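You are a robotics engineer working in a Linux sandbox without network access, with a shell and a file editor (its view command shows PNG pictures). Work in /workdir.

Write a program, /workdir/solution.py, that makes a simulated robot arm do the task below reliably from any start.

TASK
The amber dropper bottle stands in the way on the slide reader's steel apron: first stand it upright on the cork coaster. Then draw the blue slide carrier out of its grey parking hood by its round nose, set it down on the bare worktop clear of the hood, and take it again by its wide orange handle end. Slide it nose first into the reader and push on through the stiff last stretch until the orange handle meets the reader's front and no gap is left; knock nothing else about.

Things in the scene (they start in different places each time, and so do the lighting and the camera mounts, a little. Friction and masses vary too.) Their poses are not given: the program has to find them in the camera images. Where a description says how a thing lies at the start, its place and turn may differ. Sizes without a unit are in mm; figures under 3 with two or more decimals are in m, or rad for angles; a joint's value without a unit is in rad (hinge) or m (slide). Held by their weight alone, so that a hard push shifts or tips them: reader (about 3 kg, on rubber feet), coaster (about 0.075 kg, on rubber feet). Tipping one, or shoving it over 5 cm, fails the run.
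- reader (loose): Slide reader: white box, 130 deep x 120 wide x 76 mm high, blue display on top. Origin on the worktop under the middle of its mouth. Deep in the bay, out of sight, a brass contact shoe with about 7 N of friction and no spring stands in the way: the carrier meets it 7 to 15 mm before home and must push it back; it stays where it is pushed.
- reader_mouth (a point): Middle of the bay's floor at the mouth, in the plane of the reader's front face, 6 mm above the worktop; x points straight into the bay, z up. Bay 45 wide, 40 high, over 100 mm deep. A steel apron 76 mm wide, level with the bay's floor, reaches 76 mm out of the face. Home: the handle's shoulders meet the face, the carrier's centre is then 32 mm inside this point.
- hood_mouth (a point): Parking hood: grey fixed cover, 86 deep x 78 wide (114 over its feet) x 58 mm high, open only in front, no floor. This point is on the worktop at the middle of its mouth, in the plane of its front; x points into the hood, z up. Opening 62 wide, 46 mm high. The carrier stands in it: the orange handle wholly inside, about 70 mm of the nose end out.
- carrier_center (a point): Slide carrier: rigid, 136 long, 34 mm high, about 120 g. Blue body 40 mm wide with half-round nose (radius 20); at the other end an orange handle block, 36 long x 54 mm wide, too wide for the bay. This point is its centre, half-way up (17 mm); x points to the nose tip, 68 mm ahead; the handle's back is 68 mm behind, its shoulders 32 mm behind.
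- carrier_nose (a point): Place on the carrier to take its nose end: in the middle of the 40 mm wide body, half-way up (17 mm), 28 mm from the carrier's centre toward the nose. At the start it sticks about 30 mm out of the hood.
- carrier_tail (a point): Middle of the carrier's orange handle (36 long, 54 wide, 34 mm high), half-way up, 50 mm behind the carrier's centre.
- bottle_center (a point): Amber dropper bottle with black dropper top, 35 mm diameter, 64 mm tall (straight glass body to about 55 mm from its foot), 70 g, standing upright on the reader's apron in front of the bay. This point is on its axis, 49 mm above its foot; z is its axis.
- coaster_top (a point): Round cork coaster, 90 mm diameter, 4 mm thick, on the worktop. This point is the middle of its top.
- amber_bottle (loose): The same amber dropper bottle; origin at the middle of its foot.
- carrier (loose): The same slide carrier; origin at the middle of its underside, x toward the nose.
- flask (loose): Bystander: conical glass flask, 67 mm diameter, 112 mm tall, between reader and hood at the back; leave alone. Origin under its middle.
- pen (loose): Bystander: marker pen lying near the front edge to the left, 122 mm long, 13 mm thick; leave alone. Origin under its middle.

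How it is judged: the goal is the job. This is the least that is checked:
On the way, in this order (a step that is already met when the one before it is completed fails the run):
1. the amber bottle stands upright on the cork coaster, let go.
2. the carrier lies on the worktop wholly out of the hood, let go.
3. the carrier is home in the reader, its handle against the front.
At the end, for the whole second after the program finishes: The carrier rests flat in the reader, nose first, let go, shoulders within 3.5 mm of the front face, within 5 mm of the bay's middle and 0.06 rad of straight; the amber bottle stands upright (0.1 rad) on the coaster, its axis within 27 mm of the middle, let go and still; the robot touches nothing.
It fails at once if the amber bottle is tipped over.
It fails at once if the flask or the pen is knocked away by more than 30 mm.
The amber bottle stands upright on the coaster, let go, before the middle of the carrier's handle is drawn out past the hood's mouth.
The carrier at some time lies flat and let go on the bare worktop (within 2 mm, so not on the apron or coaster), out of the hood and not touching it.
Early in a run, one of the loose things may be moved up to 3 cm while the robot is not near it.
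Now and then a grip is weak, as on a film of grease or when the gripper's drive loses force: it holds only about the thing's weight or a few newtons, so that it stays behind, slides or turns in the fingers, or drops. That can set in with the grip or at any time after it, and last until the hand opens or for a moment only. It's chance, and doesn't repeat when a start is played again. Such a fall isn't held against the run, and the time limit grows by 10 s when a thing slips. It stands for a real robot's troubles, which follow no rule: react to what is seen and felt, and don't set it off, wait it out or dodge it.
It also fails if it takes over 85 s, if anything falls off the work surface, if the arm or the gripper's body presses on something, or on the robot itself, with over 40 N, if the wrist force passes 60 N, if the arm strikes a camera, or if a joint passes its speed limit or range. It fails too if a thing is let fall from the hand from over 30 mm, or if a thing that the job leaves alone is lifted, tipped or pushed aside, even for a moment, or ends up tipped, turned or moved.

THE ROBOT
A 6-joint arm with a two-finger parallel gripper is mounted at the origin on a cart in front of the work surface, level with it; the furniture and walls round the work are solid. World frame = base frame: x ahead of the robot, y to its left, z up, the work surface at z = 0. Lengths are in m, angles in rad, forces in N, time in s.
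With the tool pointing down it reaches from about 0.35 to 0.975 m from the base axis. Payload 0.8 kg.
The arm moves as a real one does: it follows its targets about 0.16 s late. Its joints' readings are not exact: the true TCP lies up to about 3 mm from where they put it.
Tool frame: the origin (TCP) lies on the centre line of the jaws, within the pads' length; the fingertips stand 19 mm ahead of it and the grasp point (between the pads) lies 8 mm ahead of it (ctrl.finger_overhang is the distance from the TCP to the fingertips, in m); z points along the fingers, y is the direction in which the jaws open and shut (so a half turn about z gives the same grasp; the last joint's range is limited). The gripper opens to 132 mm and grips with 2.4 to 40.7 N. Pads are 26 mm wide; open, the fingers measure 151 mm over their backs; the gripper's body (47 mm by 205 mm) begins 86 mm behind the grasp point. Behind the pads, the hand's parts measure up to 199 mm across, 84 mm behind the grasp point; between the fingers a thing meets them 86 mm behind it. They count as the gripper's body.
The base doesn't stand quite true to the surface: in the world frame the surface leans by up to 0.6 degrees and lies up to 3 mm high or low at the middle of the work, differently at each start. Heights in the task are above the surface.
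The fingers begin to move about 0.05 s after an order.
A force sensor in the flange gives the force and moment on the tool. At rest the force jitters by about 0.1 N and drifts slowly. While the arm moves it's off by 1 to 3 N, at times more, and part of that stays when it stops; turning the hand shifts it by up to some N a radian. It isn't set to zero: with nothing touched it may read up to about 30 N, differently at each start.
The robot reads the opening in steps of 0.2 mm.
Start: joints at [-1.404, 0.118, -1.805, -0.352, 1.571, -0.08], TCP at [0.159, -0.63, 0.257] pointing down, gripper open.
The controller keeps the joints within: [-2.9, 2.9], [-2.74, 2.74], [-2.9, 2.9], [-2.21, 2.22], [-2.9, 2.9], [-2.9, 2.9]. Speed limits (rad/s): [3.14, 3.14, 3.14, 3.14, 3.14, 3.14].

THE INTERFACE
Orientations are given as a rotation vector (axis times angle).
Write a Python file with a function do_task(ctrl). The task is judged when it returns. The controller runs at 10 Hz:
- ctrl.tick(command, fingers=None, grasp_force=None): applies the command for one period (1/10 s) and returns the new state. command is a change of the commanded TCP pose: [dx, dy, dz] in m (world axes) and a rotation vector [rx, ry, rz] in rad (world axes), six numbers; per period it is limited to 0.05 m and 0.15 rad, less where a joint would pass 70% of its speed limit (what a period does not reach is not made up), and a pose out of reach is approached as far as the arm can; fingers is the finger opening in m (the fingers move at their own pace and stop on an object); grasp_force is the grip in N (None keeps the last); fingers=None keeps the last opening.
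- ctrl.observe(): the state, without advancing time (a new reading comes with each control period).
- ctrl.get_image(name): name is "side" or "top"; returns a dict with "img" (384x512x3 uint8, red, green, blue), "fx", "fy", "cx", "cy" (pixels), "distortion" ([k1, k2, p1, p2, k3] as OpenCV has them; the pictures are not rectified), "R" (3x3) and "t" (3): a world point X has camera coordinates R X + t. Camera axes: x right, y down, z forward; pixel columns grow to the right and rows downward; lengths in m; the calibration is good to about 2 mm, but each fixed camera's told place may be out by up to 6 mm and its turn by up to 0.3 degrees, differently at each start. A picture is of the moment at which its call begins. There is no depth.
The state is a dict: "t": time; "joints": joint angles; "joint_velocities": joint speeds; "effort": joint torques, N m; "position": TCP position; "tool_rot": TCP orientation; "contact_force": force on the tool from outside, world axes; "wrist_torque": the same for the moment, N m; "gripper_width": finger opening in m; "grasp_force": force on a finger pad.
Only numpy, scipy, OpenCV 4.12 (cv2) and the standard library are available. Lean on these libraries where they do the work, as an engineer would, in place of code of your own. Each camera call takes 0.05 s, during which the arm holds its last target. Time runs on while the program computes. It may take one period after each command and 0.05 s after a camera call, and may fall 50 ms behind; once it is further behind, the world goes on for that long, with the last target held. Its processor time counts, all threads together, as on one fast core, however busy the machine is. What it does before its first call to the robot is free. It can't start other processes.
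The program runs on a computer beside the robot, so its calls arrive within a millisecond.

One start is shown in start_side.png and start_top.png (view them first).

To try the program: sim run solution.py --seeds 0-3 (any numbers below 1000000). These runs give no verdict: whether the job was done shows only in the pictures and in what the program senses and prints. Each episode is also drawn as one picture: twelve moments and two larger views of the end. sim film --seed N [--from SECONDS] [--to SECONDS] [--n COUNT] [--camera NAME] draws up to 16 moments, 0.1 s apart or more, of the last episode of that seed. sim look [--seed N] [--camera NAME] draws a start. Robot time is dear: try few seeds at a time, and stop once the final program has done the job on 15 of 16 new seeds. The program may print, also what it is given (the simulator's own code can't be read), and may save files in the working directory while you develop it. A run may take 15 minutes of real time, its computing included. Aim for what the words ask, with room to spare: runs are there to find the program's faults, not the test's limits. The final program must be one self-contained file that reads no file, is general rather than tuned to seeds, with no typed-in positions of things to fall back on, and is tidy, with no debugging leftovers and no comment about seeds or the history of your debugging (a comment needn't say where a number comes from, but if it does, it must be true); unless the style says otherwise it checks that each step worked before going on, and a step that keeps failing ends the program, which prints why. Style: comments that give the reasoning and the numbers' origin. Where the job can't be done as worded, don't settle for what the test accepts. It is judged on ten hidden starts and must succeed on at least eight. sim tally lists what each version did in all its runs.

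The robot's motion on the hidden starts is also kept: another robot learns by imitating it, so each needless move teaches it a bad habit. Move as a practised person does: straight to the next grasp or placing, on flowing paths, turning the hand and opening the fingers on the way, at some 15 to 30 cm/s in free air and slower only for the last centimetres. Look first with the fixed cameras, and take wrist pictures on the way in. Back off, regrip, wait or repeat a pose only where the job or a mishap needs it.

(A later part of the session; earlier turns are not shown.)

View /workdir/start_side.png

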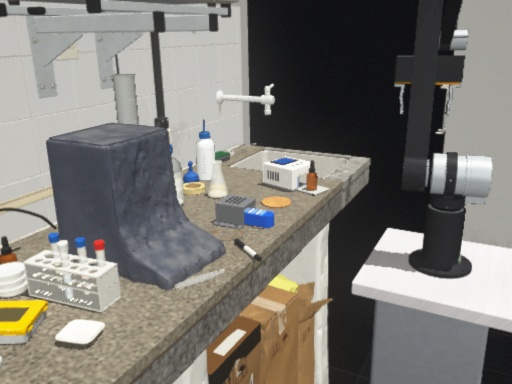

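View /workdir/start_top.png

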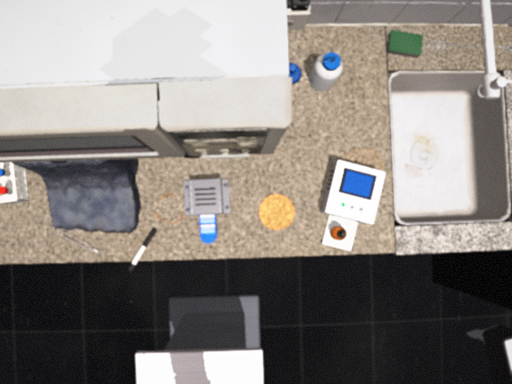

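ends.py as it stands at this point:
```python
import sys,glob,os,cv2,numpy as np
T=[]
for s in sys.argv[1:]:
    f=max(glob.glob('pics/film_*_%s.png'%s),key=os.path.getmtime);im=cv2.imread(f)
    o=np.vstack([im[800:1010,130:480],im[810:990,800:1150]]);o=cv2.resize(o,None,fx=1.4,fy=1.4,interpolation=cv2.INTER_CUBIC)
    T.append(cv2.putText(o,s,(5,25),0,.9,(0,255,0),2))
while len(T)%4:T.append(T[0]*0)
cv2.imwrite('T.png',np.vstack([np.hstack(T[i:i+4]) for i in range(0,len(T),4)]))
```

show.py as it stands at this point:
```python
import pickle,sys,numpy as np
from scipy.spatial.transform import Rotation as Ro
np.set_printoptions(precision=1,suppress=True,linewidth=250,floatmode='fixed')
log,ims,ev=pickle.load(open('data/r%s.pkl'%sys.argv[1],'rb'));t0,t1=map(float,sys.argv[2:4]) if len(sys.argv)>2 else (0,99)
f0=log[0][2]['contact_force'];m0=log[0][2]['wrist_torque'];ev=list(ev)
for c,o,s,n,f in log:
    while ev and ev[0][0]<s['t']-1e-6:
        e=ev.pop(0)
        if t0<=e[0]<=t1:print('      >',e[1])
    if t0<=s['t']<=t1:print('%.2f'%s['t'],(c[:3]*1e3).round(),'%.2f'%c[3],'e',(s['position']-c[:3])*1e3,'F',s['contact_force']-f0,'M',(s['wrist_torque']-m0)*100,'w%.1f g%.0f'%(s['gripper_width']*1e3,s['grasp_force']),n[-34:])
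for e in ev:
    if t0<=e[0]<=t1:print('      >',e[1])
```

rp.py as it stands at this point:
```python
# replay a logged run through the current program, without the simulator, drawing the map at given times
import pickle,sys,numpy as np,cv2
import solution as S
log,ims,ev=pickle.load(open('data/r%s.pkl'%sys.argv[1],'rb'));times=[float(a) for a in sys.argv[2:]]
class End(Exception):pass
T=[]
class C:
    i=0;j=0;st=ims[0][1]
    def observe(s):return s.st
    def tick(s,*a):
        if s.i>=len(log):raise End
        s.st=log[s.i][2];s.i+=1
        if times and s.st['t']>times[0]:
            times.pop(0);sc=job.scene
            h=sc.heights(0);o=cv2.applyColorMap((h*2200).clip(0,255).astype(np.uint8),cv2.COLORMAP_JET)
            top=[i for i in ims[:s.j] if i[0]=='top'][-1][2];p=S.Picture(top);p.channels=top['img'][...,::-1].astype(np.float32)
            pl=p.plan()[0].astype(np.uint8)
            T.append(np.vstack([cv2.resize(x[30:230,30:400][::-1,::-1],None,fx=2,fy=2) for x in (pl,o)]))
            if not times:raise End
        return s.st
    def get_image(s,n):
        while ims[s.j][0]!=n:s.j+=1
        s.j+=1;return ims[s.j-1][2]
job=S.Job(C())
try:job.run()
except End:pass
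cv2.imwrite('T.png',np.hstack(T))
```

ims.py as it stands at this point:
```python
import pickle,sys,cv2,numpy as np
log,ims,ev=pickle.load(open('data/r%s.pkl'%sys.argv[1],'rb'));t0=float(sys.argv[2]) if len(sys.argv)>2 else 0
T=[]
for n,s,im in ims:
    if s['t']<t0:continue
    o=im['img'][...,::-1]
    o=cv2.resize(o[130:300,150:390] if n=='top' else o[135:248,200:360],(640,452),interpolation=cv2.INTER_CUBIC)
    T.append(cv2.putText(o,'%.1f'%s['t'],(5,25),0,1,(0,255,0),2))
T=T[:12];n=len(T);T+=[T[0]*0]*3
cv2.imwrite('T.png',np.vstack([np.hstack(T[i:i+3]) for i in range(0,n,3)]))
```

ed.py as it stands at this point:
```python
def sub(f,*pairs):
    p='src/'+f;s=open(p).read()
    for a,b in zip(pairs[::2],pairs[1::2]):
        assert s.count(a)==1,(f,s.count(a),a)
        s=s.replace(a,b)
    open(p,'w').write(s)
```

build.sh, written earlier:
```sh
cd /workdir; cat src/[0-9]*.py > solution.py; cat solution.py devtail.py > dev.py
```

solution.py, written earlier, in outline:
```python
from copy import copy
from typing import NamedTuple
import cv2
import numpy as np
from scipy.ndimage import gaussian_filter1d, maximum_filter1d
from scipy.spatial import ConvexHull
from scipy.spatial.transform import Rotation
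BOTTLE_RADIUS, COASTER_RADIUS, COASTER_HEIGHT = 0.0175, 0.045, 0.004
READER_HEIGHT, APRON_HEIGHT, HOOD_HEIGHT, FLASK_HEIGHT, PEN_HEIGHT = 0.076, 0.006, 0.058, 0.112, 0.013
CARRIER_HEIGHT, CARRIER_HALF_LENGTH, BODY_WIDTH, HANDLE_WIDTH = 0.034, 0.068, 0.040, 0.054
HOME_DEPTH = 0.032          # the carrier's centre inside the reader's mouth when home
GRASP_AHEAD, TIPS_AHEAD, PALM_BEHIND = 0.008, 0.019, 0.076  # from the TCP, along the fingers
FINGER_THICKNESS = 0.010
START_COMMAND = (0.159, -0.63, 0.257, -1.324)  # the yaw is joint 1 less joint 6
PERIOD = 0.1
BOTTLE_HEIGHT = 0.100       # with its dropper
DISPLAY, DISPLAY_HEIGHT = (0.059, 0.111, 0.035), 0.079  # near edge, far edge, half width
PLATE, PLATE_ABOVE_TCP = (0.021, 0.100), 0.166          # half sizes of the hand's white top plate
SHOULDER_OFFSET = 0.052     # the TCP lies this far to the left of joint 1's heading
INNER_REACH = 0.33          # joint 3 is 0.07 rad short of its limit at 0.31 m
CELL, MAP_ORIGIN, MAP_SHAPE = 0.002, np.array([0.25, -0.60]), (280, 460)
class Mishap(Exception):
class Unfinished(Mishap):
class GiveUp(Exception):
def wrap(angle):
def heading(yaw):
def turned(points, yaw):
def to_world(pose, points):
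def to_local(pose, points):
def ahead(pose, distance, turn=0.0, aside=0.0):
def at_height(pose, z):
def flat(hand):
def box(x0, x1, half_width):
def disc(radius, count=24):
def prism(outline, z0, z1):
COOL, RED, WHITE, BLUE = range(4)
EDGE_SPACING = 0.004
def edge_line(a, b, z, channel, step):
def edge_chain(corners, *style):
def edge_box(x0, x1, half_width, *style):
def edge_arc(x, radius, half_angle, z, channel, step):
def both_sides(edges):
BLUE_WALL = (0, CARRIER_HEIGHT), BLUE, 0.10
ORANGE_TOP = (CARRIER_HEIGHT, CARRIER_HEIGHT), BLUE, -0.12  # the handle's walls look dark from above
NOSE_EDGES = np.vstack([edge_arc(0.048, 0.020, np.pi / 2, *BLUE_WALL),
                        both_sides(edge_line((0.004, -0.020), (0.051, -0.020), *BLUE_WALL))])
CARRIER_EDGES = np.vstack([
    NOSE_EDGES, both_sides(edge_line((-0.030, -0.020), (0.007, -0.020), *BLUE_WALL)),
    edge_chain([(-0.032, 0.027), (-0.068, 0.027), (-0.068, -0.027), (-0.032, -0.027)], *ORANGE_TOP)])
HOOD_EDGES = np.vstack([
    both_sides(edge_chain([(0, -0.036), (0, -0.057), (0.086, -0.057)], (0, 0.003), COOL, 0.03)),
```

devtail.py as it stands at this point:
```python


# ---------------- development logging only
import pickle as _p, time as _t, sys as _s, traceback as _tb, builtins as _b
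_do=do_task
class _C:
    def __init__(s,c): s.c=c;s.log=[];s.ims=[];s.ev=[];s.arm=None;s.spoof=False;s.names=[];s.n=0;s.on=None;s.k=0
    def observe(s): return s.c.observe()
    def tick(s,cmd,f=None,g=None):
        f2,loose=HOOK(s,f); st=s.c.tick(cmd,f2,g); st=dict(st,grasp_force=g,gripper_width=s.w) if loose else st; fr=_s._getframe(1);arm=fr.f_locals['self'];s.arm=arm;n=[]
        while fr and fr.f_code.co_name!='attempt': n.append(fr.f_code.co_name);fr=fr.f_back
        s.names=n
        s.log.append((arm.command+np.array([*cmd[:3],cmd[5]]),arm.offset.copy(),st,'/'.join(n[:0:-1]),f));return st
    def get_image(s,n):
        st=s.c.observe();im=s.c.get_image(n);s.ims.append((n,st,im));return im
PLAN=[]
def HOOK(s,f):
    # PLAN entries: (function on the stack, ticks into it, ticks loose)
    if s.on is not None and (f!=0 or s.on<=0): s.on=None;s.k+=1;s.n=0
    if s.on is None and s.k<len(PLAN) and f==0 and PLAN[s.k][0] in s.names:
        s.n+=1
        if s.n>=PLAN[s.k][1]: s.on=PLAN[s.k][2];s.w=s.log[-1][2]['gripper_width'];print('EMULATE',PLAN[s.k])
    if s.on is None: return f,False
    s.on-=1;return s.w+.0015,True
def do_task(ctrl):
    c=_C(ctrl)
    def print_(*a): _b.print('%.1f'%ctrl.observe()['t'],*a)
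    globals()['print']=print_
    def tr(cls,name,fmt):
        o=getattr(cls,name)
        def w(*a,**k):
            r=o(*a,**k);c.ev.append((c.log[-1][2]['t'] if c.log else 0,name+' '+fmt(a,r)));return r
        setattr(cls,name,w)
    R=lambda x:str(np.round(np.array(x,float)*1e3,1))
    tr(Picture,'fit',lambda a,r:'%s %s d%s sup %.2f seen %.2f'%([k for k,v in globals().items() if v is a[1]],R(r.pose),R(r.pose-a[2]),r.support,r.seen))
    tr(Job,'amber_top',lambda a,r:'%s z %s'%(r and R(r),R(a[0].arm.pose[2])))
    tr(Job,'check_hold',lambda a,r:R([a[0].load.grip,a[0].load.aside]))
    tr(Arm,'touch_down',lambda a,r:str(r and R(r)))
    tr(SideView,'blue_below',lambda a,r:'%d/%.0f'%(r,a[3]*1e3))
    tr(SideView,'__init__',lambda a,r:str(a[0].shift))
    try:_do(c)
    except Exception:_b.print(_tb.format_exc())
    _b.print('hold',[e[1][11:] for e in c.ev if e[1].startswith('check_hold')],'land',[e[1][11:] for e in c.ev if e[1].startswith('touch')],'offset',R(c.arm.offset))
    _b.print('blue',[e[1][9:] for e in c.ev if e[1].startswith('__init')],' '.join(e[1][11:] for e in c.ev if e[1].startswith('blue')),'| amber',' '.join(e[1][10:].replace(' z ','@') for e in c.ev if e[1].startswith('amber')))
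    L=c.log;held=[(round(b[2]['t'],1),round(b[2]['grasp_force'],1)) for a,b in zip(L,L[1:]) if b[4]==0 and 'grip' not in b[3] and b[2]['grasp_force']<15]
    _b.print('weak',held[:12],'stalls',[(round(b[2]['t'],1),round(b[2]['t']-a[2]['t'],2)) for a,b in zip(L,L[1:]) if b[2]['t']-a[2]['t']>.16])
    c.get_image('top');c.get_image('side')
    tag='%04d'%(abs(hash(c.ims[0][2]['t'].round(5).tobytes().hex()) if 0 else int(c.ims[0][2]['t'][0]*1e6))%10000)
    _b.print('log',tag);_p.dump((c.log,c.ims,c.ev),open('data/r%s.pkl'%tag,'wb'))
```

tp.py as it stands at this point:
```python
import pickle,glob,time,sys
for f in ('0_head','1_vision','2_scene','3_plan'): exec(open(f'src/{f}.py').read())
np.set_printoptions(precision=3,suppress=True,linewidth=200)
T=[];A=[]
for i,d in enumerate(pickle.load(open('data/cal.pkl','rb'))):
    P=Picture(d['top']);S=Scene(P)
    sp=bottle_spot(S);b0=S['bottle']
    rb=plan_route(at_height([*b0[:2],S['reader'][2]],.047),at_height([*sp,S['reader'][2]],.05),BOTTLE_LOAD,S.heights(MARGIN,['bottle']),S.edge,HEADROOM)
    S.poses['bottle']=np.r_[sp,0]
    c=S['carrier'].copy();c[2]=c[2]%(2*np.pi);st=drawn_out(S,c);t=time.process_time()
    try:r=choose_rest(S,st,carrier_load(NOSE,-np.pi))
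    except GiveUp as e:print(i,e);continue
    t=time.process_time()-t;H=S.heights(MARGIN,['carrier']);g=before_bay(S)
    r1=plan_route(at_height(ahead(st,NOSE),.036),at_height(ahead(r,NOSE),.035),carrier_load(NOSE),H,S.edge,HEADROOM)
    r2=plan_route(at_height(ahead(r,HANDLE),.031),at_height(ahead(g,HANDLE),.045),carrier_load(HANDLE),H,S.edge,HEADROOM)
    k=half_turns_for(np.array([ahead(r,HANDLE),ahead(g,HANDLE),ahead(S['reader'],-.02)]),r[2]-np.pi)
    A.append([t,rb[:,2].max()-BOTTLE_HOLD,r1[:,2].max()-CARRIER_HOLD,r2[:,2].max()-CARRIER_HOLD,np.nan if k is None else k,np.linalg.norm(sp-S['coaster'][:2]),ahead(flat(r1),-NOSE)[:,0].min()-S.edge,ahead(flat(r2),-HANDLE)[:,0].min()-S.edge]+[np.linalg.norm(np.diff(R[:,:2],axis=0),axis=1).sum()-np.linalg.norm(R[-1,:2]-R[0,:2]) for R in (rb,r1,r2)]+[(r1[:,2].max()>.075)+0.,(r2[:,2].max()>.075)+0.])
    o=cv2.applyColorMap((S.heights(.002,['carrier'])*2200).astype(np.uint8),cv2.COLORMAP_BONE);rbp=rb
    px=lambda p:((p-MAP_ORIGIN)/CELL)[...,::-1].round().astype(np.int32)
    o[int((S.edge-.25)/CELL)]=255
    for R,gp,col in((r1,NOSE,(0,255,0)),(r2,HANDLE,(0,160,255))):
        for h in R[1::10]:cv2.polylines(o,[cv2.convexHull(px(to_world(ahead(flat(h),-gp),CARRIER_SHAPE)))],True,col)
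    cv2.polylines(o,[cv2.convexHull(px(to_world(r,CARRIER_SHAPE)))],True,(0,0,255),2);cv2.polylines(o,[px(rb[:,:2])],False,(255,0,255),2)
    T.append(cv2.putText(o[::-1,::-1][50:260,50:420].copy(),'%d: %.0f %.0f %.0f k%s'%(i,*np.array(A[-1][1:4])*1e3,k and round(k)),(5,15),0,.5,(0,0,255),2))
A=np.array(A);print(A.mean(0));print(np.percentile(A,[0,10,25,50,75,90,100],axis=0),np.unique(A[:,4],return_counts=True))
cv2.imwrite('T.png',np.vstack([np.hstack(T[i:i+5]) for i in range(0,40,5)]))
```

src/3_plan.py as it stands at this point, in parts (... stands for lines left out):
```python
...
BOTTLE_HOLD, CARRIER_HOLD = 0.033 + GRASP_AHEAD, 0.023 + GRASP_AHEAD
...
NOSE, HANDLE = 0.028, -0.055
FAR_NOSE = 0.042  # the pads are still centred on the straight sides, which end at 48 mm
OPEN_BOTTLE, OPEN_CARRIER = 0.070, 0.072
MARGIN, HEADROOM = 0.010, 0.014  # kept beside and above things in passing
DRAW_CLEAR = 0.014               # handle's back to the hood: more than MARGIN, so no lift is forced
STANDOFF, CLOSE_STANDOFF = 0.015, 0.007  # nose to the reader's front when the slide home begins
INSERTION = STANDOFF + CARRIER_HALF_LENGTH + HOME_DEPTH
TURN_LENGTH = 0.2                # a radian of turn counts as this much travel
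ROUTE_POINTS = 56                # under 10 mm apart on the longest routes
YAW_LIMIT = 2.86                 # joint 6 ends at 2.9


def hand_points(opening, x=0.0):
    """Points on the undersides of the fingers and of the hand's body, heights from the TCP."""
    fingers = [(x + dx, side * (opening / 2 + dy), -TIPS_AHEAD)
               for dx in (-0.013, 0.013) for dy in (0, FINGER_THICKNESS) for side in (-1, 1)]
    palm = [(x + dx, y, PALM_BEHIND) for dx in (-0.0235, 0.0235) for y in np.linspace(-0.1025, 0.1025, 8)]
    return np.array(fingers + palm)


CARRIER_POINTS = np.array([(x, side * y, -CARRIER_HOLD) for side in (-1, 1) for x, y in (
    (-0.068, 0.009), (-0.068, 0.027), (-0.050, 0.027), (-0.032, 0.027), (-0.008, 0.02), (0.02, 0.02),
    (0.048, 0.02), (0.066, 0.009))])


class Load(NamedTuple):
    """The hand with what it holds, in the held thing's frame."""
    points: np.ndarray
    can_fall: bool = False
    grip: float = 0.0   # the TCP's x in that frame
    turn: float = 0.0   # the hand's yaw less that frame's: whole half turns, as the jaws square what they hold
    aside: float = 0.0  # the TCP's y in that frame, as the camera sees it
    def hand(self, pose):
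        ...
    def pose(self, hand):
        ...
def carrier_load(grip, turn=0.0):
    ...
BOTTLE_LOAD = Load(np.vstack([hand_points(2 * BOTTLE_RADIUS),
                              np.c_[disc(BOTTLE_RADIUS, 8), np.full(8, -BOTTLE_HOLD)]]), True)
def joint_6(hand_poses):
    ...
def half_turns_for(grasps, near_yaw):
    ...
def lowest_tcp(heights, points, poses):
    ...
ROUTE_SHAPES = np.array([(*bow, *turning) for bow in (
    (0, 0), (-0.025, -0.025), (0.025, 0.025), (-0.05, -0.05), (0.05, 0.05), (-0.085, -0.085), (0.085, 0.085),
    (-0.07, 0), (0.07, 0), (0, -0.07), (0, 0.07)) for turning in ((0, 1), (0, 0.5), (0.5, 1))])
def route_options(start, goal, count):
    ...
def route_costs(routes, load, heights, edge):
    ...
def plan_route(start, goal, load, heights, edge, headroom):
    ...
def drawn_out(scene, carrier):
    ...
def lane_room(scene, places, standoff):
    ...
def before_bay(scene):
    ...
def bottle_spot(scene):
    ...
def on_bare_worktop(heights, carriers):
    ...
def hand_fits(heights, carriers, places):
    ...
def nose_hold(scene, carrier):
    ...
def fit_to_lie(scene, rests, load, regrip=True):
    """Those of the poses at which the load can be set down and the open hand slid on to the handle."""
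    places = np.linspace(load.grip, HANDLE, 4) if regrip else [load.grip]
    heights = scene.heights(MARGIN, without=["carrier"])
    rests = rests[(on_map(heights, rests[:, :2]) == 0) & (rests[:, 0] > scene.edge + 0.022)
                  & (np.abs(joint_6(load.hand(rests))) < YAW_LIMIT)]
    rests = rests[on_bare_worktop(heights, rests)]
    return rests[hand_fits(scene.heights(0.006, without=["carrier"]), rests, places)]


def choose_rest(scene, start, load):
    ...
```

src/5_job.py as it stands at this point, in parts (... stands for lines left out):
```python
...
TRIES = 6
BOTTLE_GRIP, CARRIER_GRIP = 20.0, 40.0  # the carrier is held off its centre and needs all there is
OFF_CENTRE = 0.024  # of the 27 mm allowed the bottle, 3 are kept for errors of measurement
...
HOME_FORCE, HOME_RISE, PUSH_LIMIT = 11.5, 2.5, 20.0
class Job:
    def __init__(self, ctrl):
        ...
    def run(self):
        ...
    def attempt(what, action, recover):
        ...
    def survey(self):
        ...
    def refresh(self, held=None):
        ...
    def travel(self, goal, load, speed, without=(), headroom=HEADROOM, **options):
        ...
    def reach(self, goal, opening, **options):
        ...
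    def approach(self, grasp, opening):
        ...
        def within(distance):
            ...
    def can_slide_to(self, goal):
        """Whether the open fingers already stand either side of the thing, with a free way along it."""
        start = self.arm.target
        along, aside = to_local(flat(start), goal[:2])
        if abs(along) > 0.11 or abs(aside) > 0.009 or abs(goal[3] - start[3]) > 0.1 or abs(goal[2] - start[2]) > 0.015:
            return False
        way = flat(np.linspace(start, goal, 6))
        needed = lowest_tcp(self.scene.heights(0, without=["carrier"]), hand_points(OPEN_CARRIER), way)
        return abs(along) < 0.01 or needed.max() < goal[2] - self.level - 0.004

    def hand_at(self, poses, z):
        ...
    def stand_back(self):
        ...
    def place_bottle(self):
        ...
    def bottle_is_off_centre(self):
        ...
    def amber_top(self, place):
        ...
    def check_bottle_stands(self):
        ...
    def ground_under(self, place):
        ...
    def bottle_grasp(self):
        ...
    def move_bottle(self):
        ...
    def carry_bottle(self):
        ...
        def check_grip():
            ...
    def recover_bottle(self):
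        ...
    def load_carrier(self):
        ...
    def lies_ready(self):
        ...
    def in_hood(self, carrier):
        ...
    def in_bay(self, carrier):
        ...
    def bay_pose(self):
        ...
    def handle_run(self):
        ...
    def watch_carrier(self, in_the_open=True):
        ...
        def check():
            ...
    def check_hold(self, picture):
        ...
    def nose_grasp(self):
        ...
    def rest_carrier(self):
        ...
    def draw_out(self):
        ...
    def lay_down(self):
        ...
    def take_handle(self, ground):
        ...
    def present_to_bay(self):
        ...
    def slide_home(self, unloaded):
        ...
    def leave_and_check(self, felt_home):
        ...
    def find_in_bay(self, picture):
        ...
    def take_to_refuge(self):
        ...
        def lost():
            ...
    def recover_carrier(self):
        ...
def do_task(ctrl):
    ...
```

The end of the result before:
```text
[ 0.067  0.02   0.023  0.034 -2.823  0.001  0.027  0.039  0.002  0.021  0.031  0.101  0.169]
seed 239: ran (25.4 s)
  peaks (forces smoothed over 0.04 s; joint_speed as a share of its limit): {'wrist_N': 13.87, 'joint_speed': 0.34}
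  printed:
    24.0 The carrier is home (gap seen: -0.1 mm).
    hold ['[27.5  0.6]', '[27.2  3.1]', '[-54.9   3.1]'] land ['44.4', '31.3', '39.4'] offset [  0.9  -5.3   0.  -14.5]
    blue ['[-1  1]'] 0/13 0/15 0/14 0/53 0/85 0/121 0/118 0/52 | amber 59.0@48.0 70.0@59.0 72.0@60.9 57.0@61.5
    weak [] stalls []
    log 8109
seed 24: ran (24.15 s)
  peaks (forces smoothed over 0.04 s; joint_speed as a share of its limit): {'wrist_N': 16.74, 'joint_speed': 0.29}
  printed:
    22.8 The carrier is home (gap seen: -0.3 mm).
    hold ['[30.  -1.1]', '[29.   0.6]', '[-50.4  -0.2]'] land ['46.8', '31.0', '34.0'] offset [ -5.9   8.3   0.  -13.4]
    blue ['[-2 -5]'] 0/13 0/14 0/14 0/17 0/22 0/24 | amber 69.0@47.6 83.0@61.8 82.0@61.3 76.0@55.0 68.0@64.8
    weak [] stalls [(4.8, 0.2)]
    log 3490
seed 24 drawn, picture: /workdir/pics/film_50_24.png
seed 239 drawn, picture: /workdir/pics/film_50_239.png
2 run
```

```bash
cd /workdir && sim run solution.py --seeds 30-33 | grep -v drawn; sim run solution.py --seeds 34-37 | grep -v drawn; python3 ends.py 30 31 32 33 34 35 36 37
```

View /workdir/T.png

```text
seed 30: ran (24.0 s, 0.05 s of it while the program computed)
  peaks (forces smoothed over 0.04 s; joint_speed as a share of its limit): {'wrist_N': 15.0, 'joint_speed': 0.28}
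  printed:
    The carrier is home (gap seen: -0.7 mm).
seed 31: ran (26.75 s)
  peaks (forces smoothed over 0.04 s; joint_speed as a share of its limit): {'wrist_N': 17.05, 'joint_speed': 0.45}
  printed:
    The carrier is home (gap seen: 1.8 mm).
seed 32: ran (24.35 s)
  peaks (forces smoothed over 0.04 s; joint_speed as a share of its limit): {'wrist_N': 15.25, 'joint_speed': 0.36}
  printed:
    The carrier is home (gap seen: -1.1 mm).
seed 33: stopped at 13.85 s: the force at the wrist passed 60 N (13.85 s)
  peaks (forces smoothed over 0.04 s; joint_speed as a share of its limit): {'wrist_N': 61.27, 'joint_speed': 0.65}
4 run
seed 34: ran (38.75 s)
  peaks (forces smoothed over 0.04 s; joint_speed as a share of its limit): {'wrist_N': 16.92, 'joint_speed': 0.39}
  printed:
    Trying to stand the bottle on the coaster: the grip on the bottle gave way.
    Trying to stand the bottle on the coaster: the grip on the bottle gave way.
    The carrier is home (gap seen: 1.1 mm).
seed 35: ran (24.1 s)
  peaks (forces smoothed over 0.04 s; joint_speed as a share of its limit): {'wrist_N': 13.88, 'joint_speed': 0.39}
  printed:
    The carrier is home (gap seen: 0.4 mm).
seed 36: ran (25.5 s)
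  peaks (forces smoothed over 0.04 s; joint_speed as a share of its limit): {'wrist_N': 13.71, 'joint_speed': 0.35}
  printed:
    Trying to load the carrier into the reader: the grip on the carrier has gone weak.
    The carrier is home (gap seen: 0.9 mm).
seed 37: ran (23.25 s)
  peaks (forces smoothed over 0.04 s; joint_speed as a share of its limit): {'wrist_N': 13.88, 'joint_speed': 0.28}
  printed:
    The carrier is home (gap seen: -0.1 mm).
4 run
```

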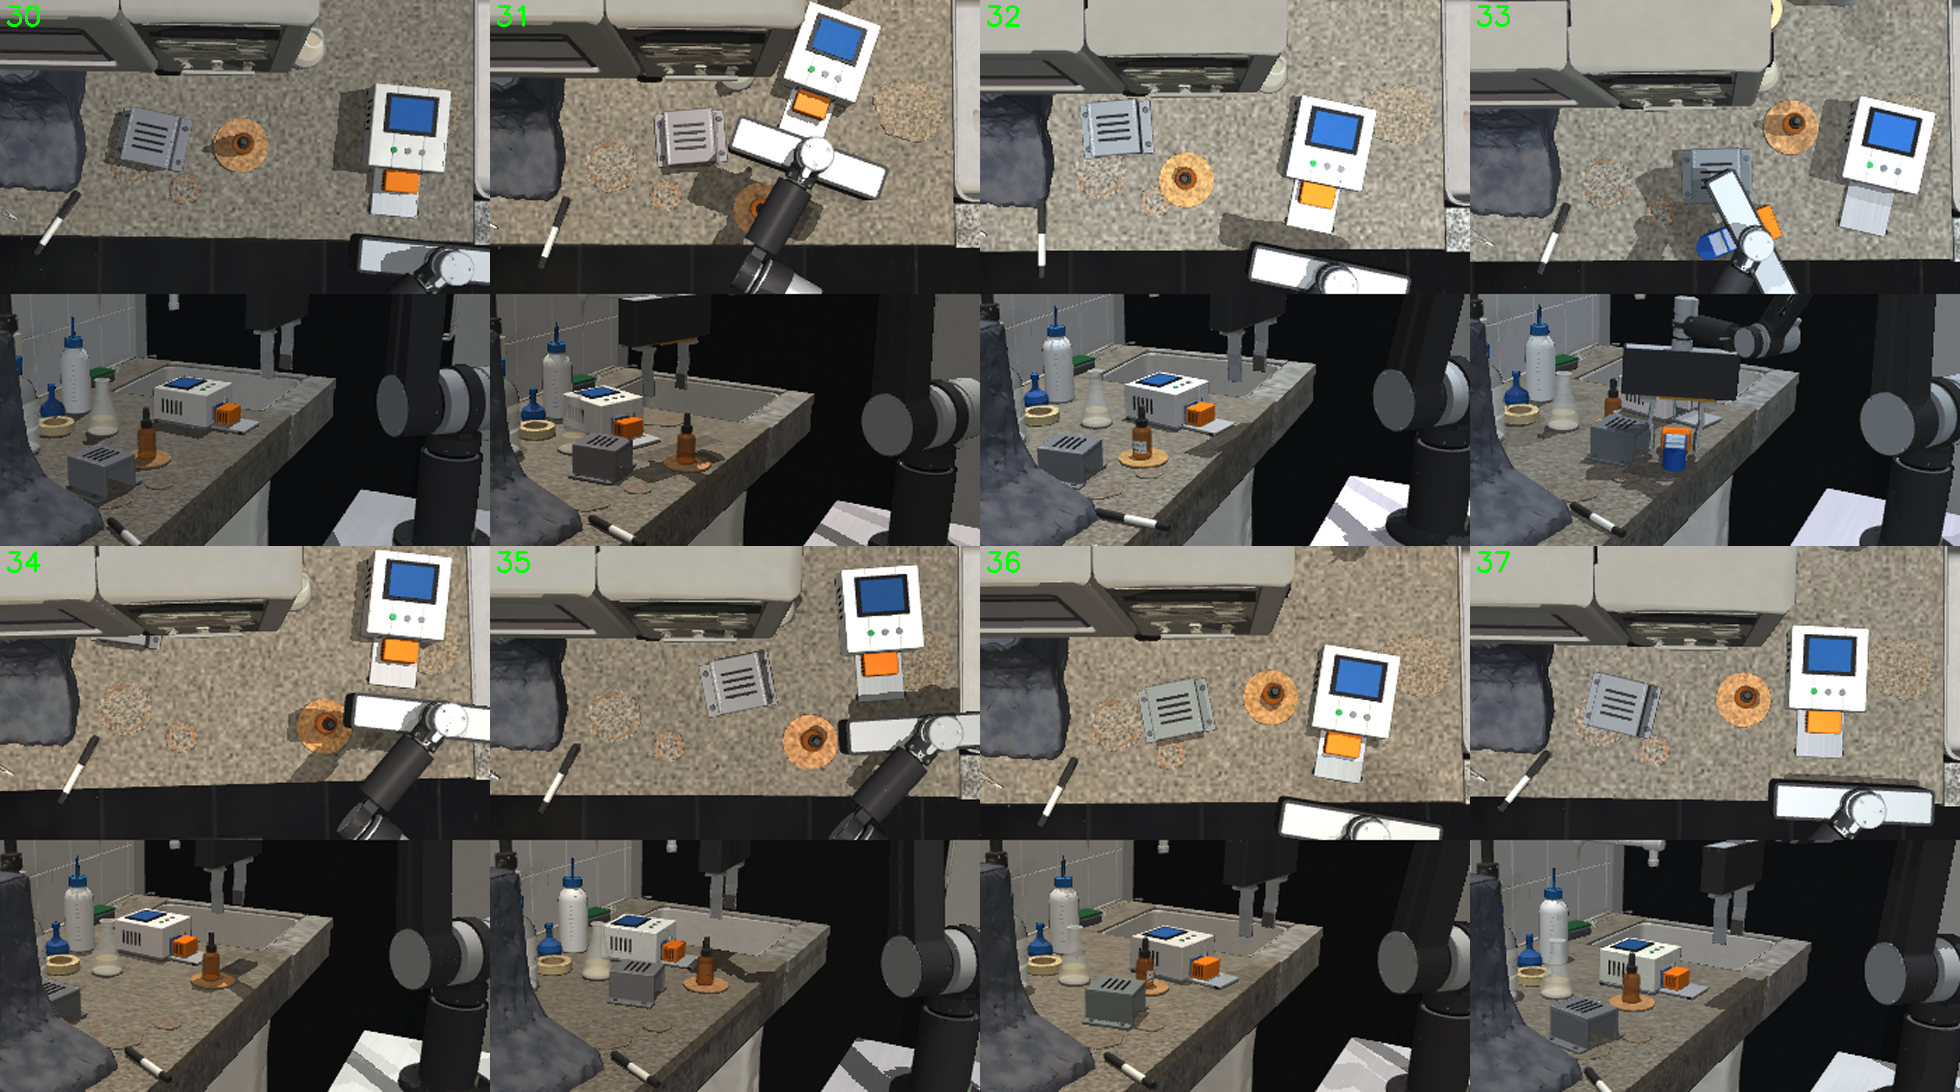

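```bash
cd /workdir && sed -i 's/^    try:_do(c)/    def save():\n        _p.dump((c.log,c.ims,c.ev),open("data\/last.pkl","wb"))\n    try:_do(c)/; s/^    except Exception:_b.print(_tb.format_exc())/    except BaseException:save();_b.print(_tb.format_exc())/' devtail.py && sh build.sh && sim run dev.py --seeds 33; ls -lt data | head -3; sim film --seed 33 --from 12.9 --to 13.85 --n 6 --camera side
```

```text
seed 33: stopped at 16.12 s: the force at the wrist passed 60 N (16.12 s)
  peaks (forces smoothed over 0.04 s; joint_speed as a share of its limit): {'wrist_N': 60.61, 'joint_speed': 0.69}
  printed:
    9.6 Trying to load the carrier into the reader: the grip on the carrier has gone weak.
    Traceback (most recent call last):
      File "/workdir/dev.py", line 1422, in do_task
        try:_do(c)
            ~~~^^^
      File "/workdir/dev.py", line 1377, in do_task
        Job(ctrl).run()
        ~~~~~~~~~~~~~^^
      File "/workdir/dev.py", line 923, in run
        self.attempt("load the carrier into the reader", self.load_carrier, self.recover_carrier)
        ~~~~~~~~~~~~^^^^^^^^^^^^^^^^^^^^^^^^^^^^^^^^^^^^^^^^^^^^^^^^^^^^^^^^^^^^^^^^^^^^^^^^^^^^^
      File "/workdir/dev.py", line 933, in attempt
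        return action()
      File "/workdir/dev.py", line 1118, in load_carrier
        unloaded = self.take_handle(APRON_HEIGHT if entered else 0)
      File "/workdir/dev.py", line 1249, in take_handle
        self.approach(lambda: self.hand_at(self.handle_run(), self.level + ground + CARRIER_HOLD), OPEN_CARRIER)
        ~~~~~~~~~~~~~^^^^^^^^^^^^^^^^^^^^^^^^^^^^^^^^^^^^^^^^^^^^^^^^^^^^^^^^^^^^^^^^^^^^^^^^^^^^^^^^^^^^^^^^^^^
      File "/workdir/dev.py", line 987, in approach
        arm.follow([arm.target, goal], FREE_SPEED)
        ~~~~~~~~~~^^^^^^^^^^^^^^^^^^^^^^^^^^^^^^^^
      File "/workdir/dev.py", line 816, in follow
        self.step(0.004 * back)  # off the contact
        ~~~~~~~~~^^^^^^^^^^^^^^
      File "/workdir/dev.py", line 782, in step
        self.state = self.ctrl.tick([*change[:3], 0, 0, change[3]], self.fingers, self.grip_force)
                     ~~~~~~~~~~~~~~^^^^^^^^^^^^^^^^^^^^^^^^^^^^^^^^^^^^^^^^^^^^^^^^^^^^^^^^^^^^^^^
      File "/workdir/dev.py", line 1389, in tick
        f2,loose=HOOK(s,f); st=s.c.tick(cmd,f2,g); st=dict(st,grasp_force=g,gripper_width=s.w) if loose else st; fr=_s._getframe(1);arm=fr.f_locals['self'];s.arm=arm;n=[]
                               ~~~~~~~~^^^^^^^^^^
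    Over: ended
    
    hold ['[28.  0.]', '[30.4  0.7]', '[31.3  0.4]'] land ['43.8', 'None', '32.2'] offset [ -2.2   0.6   0.  -12.8]
    blue ['[1 1]'] 0/13 0/12 | amber 54.0@47.4 69.0@62.2 69.0@61.3 68.0@60.3 66.0@59.7 50.0@61.2
    weak [(9.6, 7.3), (9.7, 6.2), (9.8, 6.2), (9.9, 6.2), (10.0, 6.2), (10.1, 6.2), (10.2, 6.2), (10.3, 6.2), (10.4, 6.2), (10.5, 6.2), (10.6, 6.2), (10.7, 6.2)] stalls []
seed 33 drawn, picture: /workdir/pics/film_59_33.png
1 run
total 704676
-rw-r--r-- 1 agent agent  11921938 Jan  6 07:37 last.pkl
-rw-r--r-- 1 agent agent  14919637 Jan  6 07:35 r3490.pkl
picture: /workdir/pics/part_4_33.png
```

```bash
cd /workdir && cp data/last.pkl data/r9033.pkl; python3 show.py 9033 0 0 | grep "HOOD\|NOSE"; python3 show.py 9033 14.8 17 | cut -c1-130; python3 rp.py 9033 15.6; cp T.png T2.png; python3 ims.py 9033 11
```

View /workdir/T.png

View /workdir/pics/film_59_33.png

```text
      > fit ['NOSE_EDGES'] [  473.   -122.4 -3144.3] d[  3.1  -1.6 -64.3] sup 1.00 seen 1.00
      > fit ['NOSE_EDGES'] [ 576.5  176.6 -340.1] d[ 2.   1.4 79.9] sup 0.05 seen 1.00
      > fit ['HOOD_EDGES'] [ 475.5 -121.9   16.4] d[ 0.5  0.4 19.1] sup 0.99 seen 1.00
14.85 [ 410.0 -123.0   30.0] -1.16 e [-1.0 -0.8  2.5] F [-0.9  0.4 -0.9] M [ 1.2  0.8 -0.1] w39.9 g40 rest_carrier/lay_down/w/touc
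14.95 [ 410.0 -123.0   29.0] -1.16 e [-0.2 -1.9  3.2] F [ 0.0 -0.2  0.6] M [-1.9 -2.5  0.2] w39.9 g40 rest_carrier/lay_down/w/touc
15.05 [ 410.0 -123.0   32.0] -1.16 e [ 0.6 -2.4 -0.2] F [-0.7 -0.2  0.9] M [-3.9 -0.5 -0.6] w39.9 g40 rest_carrier/lay_down/w/touc
      > touch_down 32.2
15.15 [ 410.0 -123.0   32.0] -1.16 e [ 0.4 -1.2 -0.8] F [-0.9 -0.7  0.6] M [ 0.3 -3.5  0.3] w44.4 g0 rier/rest_carrier/lay_down/re
15.25 [ 410.0 -123.0   32.0] -1.16 e [-0.4  0.0 -1.7] F [-1.0 -0.1 -0.2] M [ 0.1 -0.5  0.8] w62.2 g0 rier/rest_carrier/lay_down/re
15.35 [ 410.0 -123.0   32.0] -1.16 e [-0.4 -0.4 -1.1] F [-0.8 -0.4 -0.3] M [-0.1 -1.3  0.1] w70.8 g0 rier/rest_carrier/lay_down/re
      > fit ['PLATE_EDGES'] [  408.3  -123.3 -1178. ] d[-0.5 -0.5  0.8] sup 1.00 seen 0.90
      > fit ['READER_EDGES'] [ 500.9 -373.2 -234. ] d[ 0.  -0.  -0.1] sup 0.98 seen 1.00
      > fit ['COASTER_EDGES'] [ 597.2 -243.4   -0. ] d[-0.1 -0.  -0. ] sup 0.96 seen 1.00
      > fit ['BOTTLE_EDGES'] [ 601.5 -245.6 -229.6] d[-0.1  0.1  0. ] sup 1.00 seen 1.00
      > fit ['CARRIER_EDGES'] [  419.4  -152.2 -4300.3] d[-1.5  0.6 19.3] sup 1.00 seen 0.51
      > check_hold [31.3  0.4]
15.50 [ 412.0 -127.0   32.0] -1.16 e [-1.4  2.5 -0.2] F [-0.6 -0.1 -0.3] M [-0.9 -2.8  0.9] w71.9 g0 arrier/take_handle/approach/f
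15.60 [ 416.0 -136.0   32.0] -1.16 e [-5.0 11.7  0.2] F [-0.2 -0.3 -1.1] M [ 2.8  3.3 -0.0] w71.9 g0 arrier/take_handle/approach/f
15.70 [ 422.0 -152.0   32.0] -1.16 e [-4.8 25.0  2.5] F [-0.2  1.6 -1.5] M [17.9 -7.7  1.2] w72.1 g0 arrier/take_handle/approach/f
15.80 [ 430.0 -170.0   32.0] -1.15 e [-8.9 25.7  2.4] F [-0.5 -0.2 -0.8] M [ 0.6  1.1 -0.0] w72.1 g0 arrier/take_handle/approach/f
15.90 [ 436.0 -185.0   31.0] -1.15 e [-7.8 24.1  2.2] F [-0.2 -0.9 -0.6] M [ 0.6 -1.9  0.6] w72.1 g0 arrier/take_handle/approach/f
16.00 [ 440.0 -195.0   31.0] -1.15 e [-8.3 27.7  0.6] F [-33.4  14.5  33.4] M [281.2 355.8 117.1] w71.8 g19 arrier/take_handle/app
16.10 [ 432.0 -167.0   32.0] -1.15 e [ 0.6 -0.7 -0.5] F [-44.8  20.0  40.8] M [423.4 502.2 186.7] w71.8 g25 r/take_handle/approach
Trying to load the carrier into the reader: the grip on the carrier has gone weak.
```

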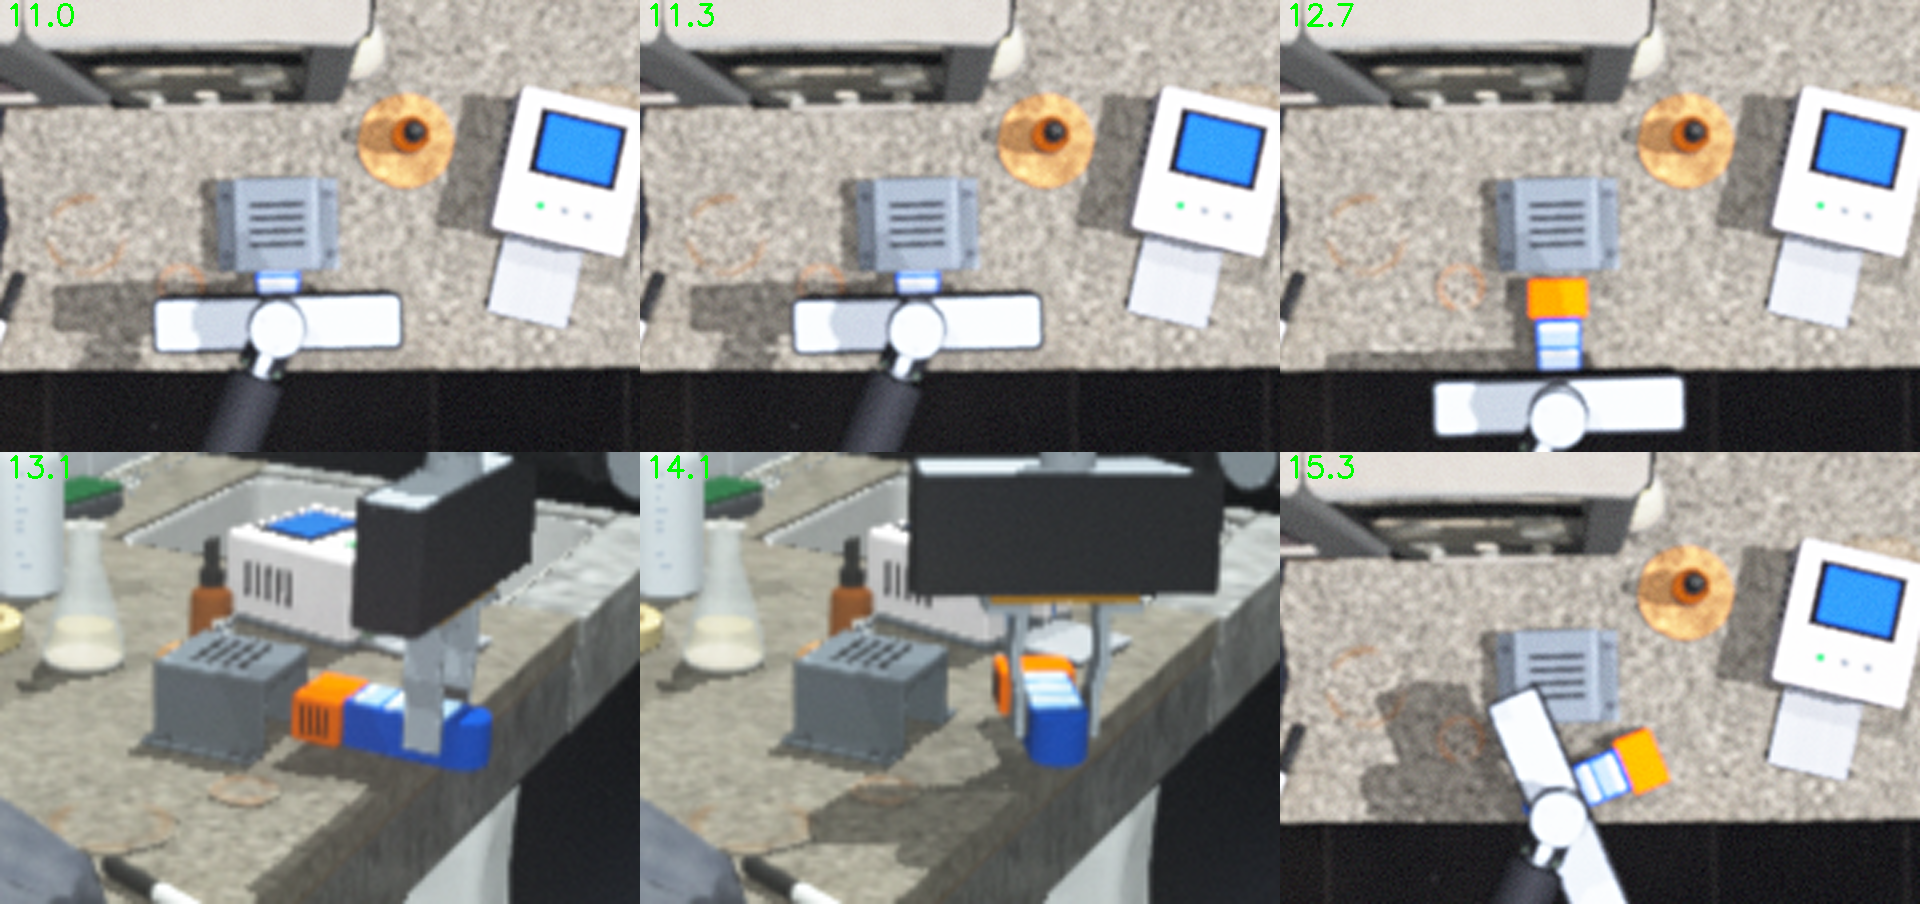

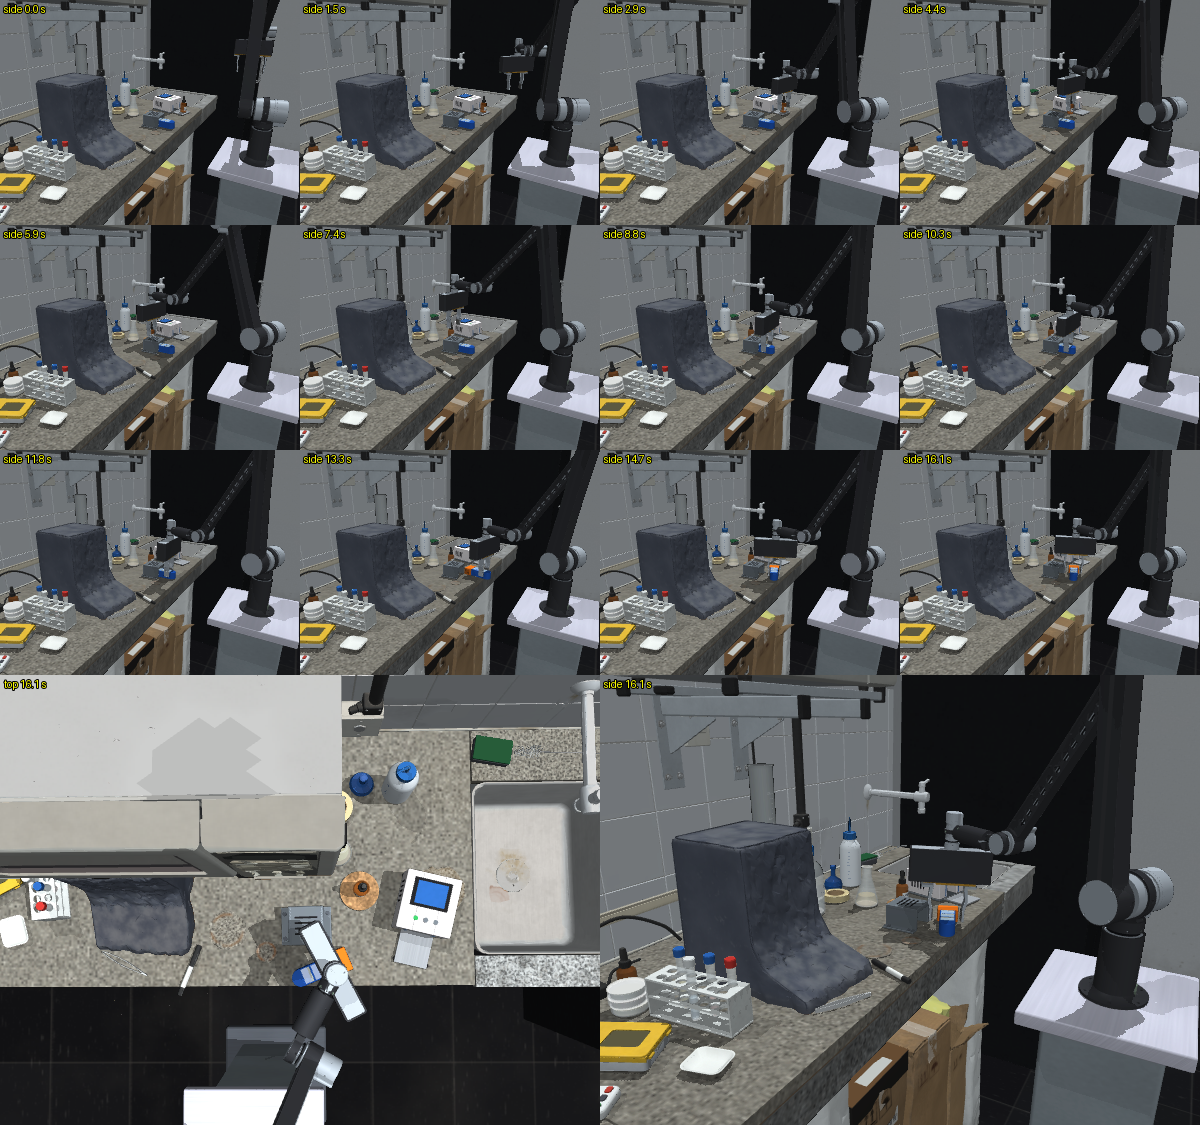

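```bash
cd /workdir && cat > tx.py <<'E'
import pickle,numpy as np,cv2,time
from solution import *
np.set_printoptions(precision=1,suppress=True,linewidth=200)
def dense(o,z):
    o=np.vstack([o,o[:1]]);return np.vstack([np.c_[np.linspace(a,b,n:=int(np.linalg.norm(b-a)/.002)+2),np.full(n,z)] for a,b in zip(o,o[1:])])
def body(w,grip=None,bottle=False):
    P=[dense(box(-.013,.013,.00475)+[0,s*(w/2+.00475)],-.019) for s in(-1,1)]+[dense(box(-.0235,.0235,.1025),.076)]
    if grip is not None:
        o=np.vstack([NOSE_SHAPE,[[-.032,.02],[-.032,.027],[-.068,.027],[-.068,-.027],[-.032,-.027],[-.032,-.02]]]);P.append(dense(o-[grip,0],-CARRIER_HOLD))
    if bottle:P.append(dense(disc(.0175),-BOTTLE_HOLD))
    return np.vstack(P)
def clear(S,path,pts,without):
    path=rounded(path);w=turned(pts[:,:2],path[:,None,3])+path[:,None,:2];z=path[:,None,2]+pts[:,2];best=(99,'')
    for n in SOLIDS:
        if n in without:continue
        for k,(o,h) in enumerate(SOLIDS[n]):
            if h>.1:h=.104
            m=z<h+.002
            if not m.any():continue
            q=to_local(S[n],w[m])
            if len(o)==4:d=np.hypot(np.maximum(np.maximum(o[0,0]-q[:,0],q[:,0]-o[1,0]),0),np.maximum(abs(q[:,1])-o[2,1],0))
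            elif n=='carrier':continue
            else:d=np.hypot(*q.T)-np.hypot(*o[0])
            if h>.01:best=min(best,(d.min()*1e3,n+str(k)))
    return best
R={};T=[]
for i,d in enumerate(pickle.load(open('data/cal.pkl','rb'))):
    S=Scene(Picture(d['top']));sp=bottle_spot(S);b0=S['bottle'];y=S['reader'][2]
    def rec(k,*a):R.setdefault(k,[]).append((*clear(S,*a),i+92))
    H=lambda w=():S.heights(MARGIN,w)
    gb=at_height([*b0[:2],y],.047)
    rec('to bottle',plan_route(np.array(START_COMMAND),gb,Load(hand_points(OPEN_BOTTLE)),H(),S.edge,HEADROOM),body(OPEN_BOTTLE),[])
    pb=at_height([*sp,y],.045)
    rec('bottle',plan_route(gb,pb,BOTTLE_LOAD,H(['bottle']),S.edge,HEADROOM),body(.035,bottle=True),['bottle'])
    S.poses['bottle']=np.r_[sp,0]
    rec('release',[pb,pb+[0,0,.045,0]],body(OPEN_BOTTLE),['bottle'])
    c=S['carrier'].copy();c[2]=S['hood'][2]+np.pi;pl,c=nose_hold(S,c);gn=at_height(ahead(c,pl,-np.pi),.031)
    rec('to nose',plan_route(pb+[0,0,.06,0],gn,Load(hand_points(OPEN_CARRIER)),H(),S.edge,HEADROOM),body(OPEN_CARRIER),[])
    st=drawn_out(S,c);t=time.process_time();r=choose_rest(S,st,carrier_load(pl,-np.pi));T.append(time.process_time()-t)
    rec('draw',[at_height(ahead(p,pl),.037) for p in(c,st)],body(.04,pl),['hood'])
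    rec('leg1',plan_route(at_height(ahead(st,pl),.037),at_height(ahead(r,pl),.033),carrier_load(pl),H(['carrier']),S.edge,HEADROOM),body(.04,pl),[])
    rec('slide',[at_height(ahead(r,x),.031) for x in(pl,HANDLE)],body(OPEN_CARRIER),[])
    g=before_bay(S);g[2]=r[2]+wrap(g[2]-r[2])
    rec('leg2',plan_route(at_height(ahead(r,HANDLE),.031),at_height(ahead(g,HANDLE),.04),carrier_load(HANDLE),H(['carrier']),S.edge,HEADROOM),body(.054,HANDLE),[])
    h=at_height(ahead(S['reader'],-.021),.038);back=at_height([*(-.1*heading(y)),0],.1)
    rec('leave',[h,h+back*[.3,.3,.5,0],h+back],body(.078),['reader'])
for k,v in R.items():print(k,' '.join('%.1f/%s/%d'%e for e in sorted(v)[:7]))
print(np.percentile(T,[50,100])*1e3)
E
python3 tx.py; python3 - <<'E'
from ed import sub
s=open('src/3_plan.py').read();a=s.index('def hand_points');b=s.index('class Load')
s=s[:a]+'''# The points that stand for hand and carrier are so close that a corner of the hood or the reader,
# widened by MARGIN, can poke between two of them by 3 mm at most. The body meets only round things.

def hand_points(opening, x=0.0):
    """Points on the undersides of the fingers and of the hand's body, heights from the TCP."""
    finger = (-0.013, 0), (0.013, 0), (-0.013, FINGER_THICKNESS), (0, FINGER_THICKNESS), (0.013, FINGER_THICKNESS)
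    fingers = [(x + dx, side * (opening / 2 + dy), -TIPS_AHEAD) for dx, dy in finger for side in (-1, 1)]
    palm = [(x + dx, y, PALM_BEHIND) for dx in (-0.0235, 0.0235) for y in np.linspace(-0.1025, 0.1025, 8)]
    return np.array(fingers + palm + [(x, y, PALM_BEHIND) for y in (-0.1025, 0.1025)])


CARRIER_POINTS = np.array([(x, side * y, -CARRIER_HOLD) for side in (-1, 1) for x, y in (
    (-0.068, 0.007), (-0.068, 0.017), *((x, 0.027) for x in (-0.068, -0.056, -0.044, -0.032)),
    *((x, 0.020) for x in np.linspace(-0.019, 0.048, 6)), (0.060, 0.016), (0.067, 0.006))])


'''+s[b:];open('src/3_plan.py','w').write(s)
sub('3_plan.py','np.linspace(load.grip, HANDLE, 4)','np.linspace(load.grip, HANDLE, 4)','''    return rests[hand_fits(scene.heights(0.006, without=["carrier"]), rests, places)]''','''    return rests[hand_fits(heights, rests, places)]''')
sub('5_job.py','''        way = flat(np.linspace(start, goal, 6))
        needed = lowest_tcp(self.scene.heights(0, without''','''        way = flat(np.linspace(start, goal, 20))
        needed = lowest_tcp(self.scene.heights(0.004, without''')
E
sh build.sh; python3 tx.py; python3 tp.py | head -1
```

```text
to bottle 10.7/bottle1/208 11.6/bottle1/125 11.6/bottle0/92 11.7/bottle0/121 11.7/bottle1/235 11.8/bottle0/123 11.9/bottle1/224
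bottle 10.3/reader1/216 10.4/reader1/133 10.8/reader1/203 12.8/reader1/116 13.0/reader1/102 13.1/reader1/200 13.5/reader1/147
release 22.2/reader1/204 25.4/hood1/189 28.5/reader1/209 29.4/reader1/200 31.1/reader1/138 31.4/reader1/147 32.4/reader1/236
to nose 10.8/bottle1/118 11.2/hood1/120 11.2/bottle1/123 11.5/hood1/173 11.6/bottle1/128 11.7/hood1/215 11.7/bottle1/141
draw 11.6/bottle0/108 28.9/bottle0/106 34.7/bottle0/208 45.2/bottle0/135 47.3/bottle0/233 49.1/bottle0/226 50.8/bottle0/159
leg1 10.4/hood1/235 10.4/hood1/140 10.6/hood1/141 10.8/hood1/92 10.8/bottle0/111 11.0/hood1/149 11.3/hood1/129
slide 0.7/hood1/143 4.8/hood1/233 4.8/hood1/106 5.8/hood1/219 6.2/hood1/183 7.4/hood1/147 7.8/hood1/121
leg2 6.9/reader1/151 6.9/reader1/239 9.7/hood1/119 10.2/reader1/161 10.6/reader1/160 10.7/reader1/168 11.0/bottle0/133
leave 19.2/bottle1/237 22.2/bottle1/229 29.7/bottle0/109 31.5/bottle1/221 33.3/bottle1/108 33.4/bottle1/186 37.4/bottle1/151
[66.4 77.5]
51 there is no room on the worktop to set the carrier down
Traceback (most recent call last):
  File "/workdir/tx.py", line 39, in <module>
    st=drawn_out(S,c);t=time.process_time();r=choose_rest(S,st,carrier_load(pl,-np.pi));T.append(time.process_time()-t)
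                                              ~~~~~~~~~~~^^^^^^^^^^^^^^^^^^^^^^^^^^^^^^
  File "/workdir/solution.py", line 710, in choose_rest
    raise GiveUp("there is no room on the worktop to set the carrier down")
solution.GiveUp: there is no room on the worktop to set the carrier down
```

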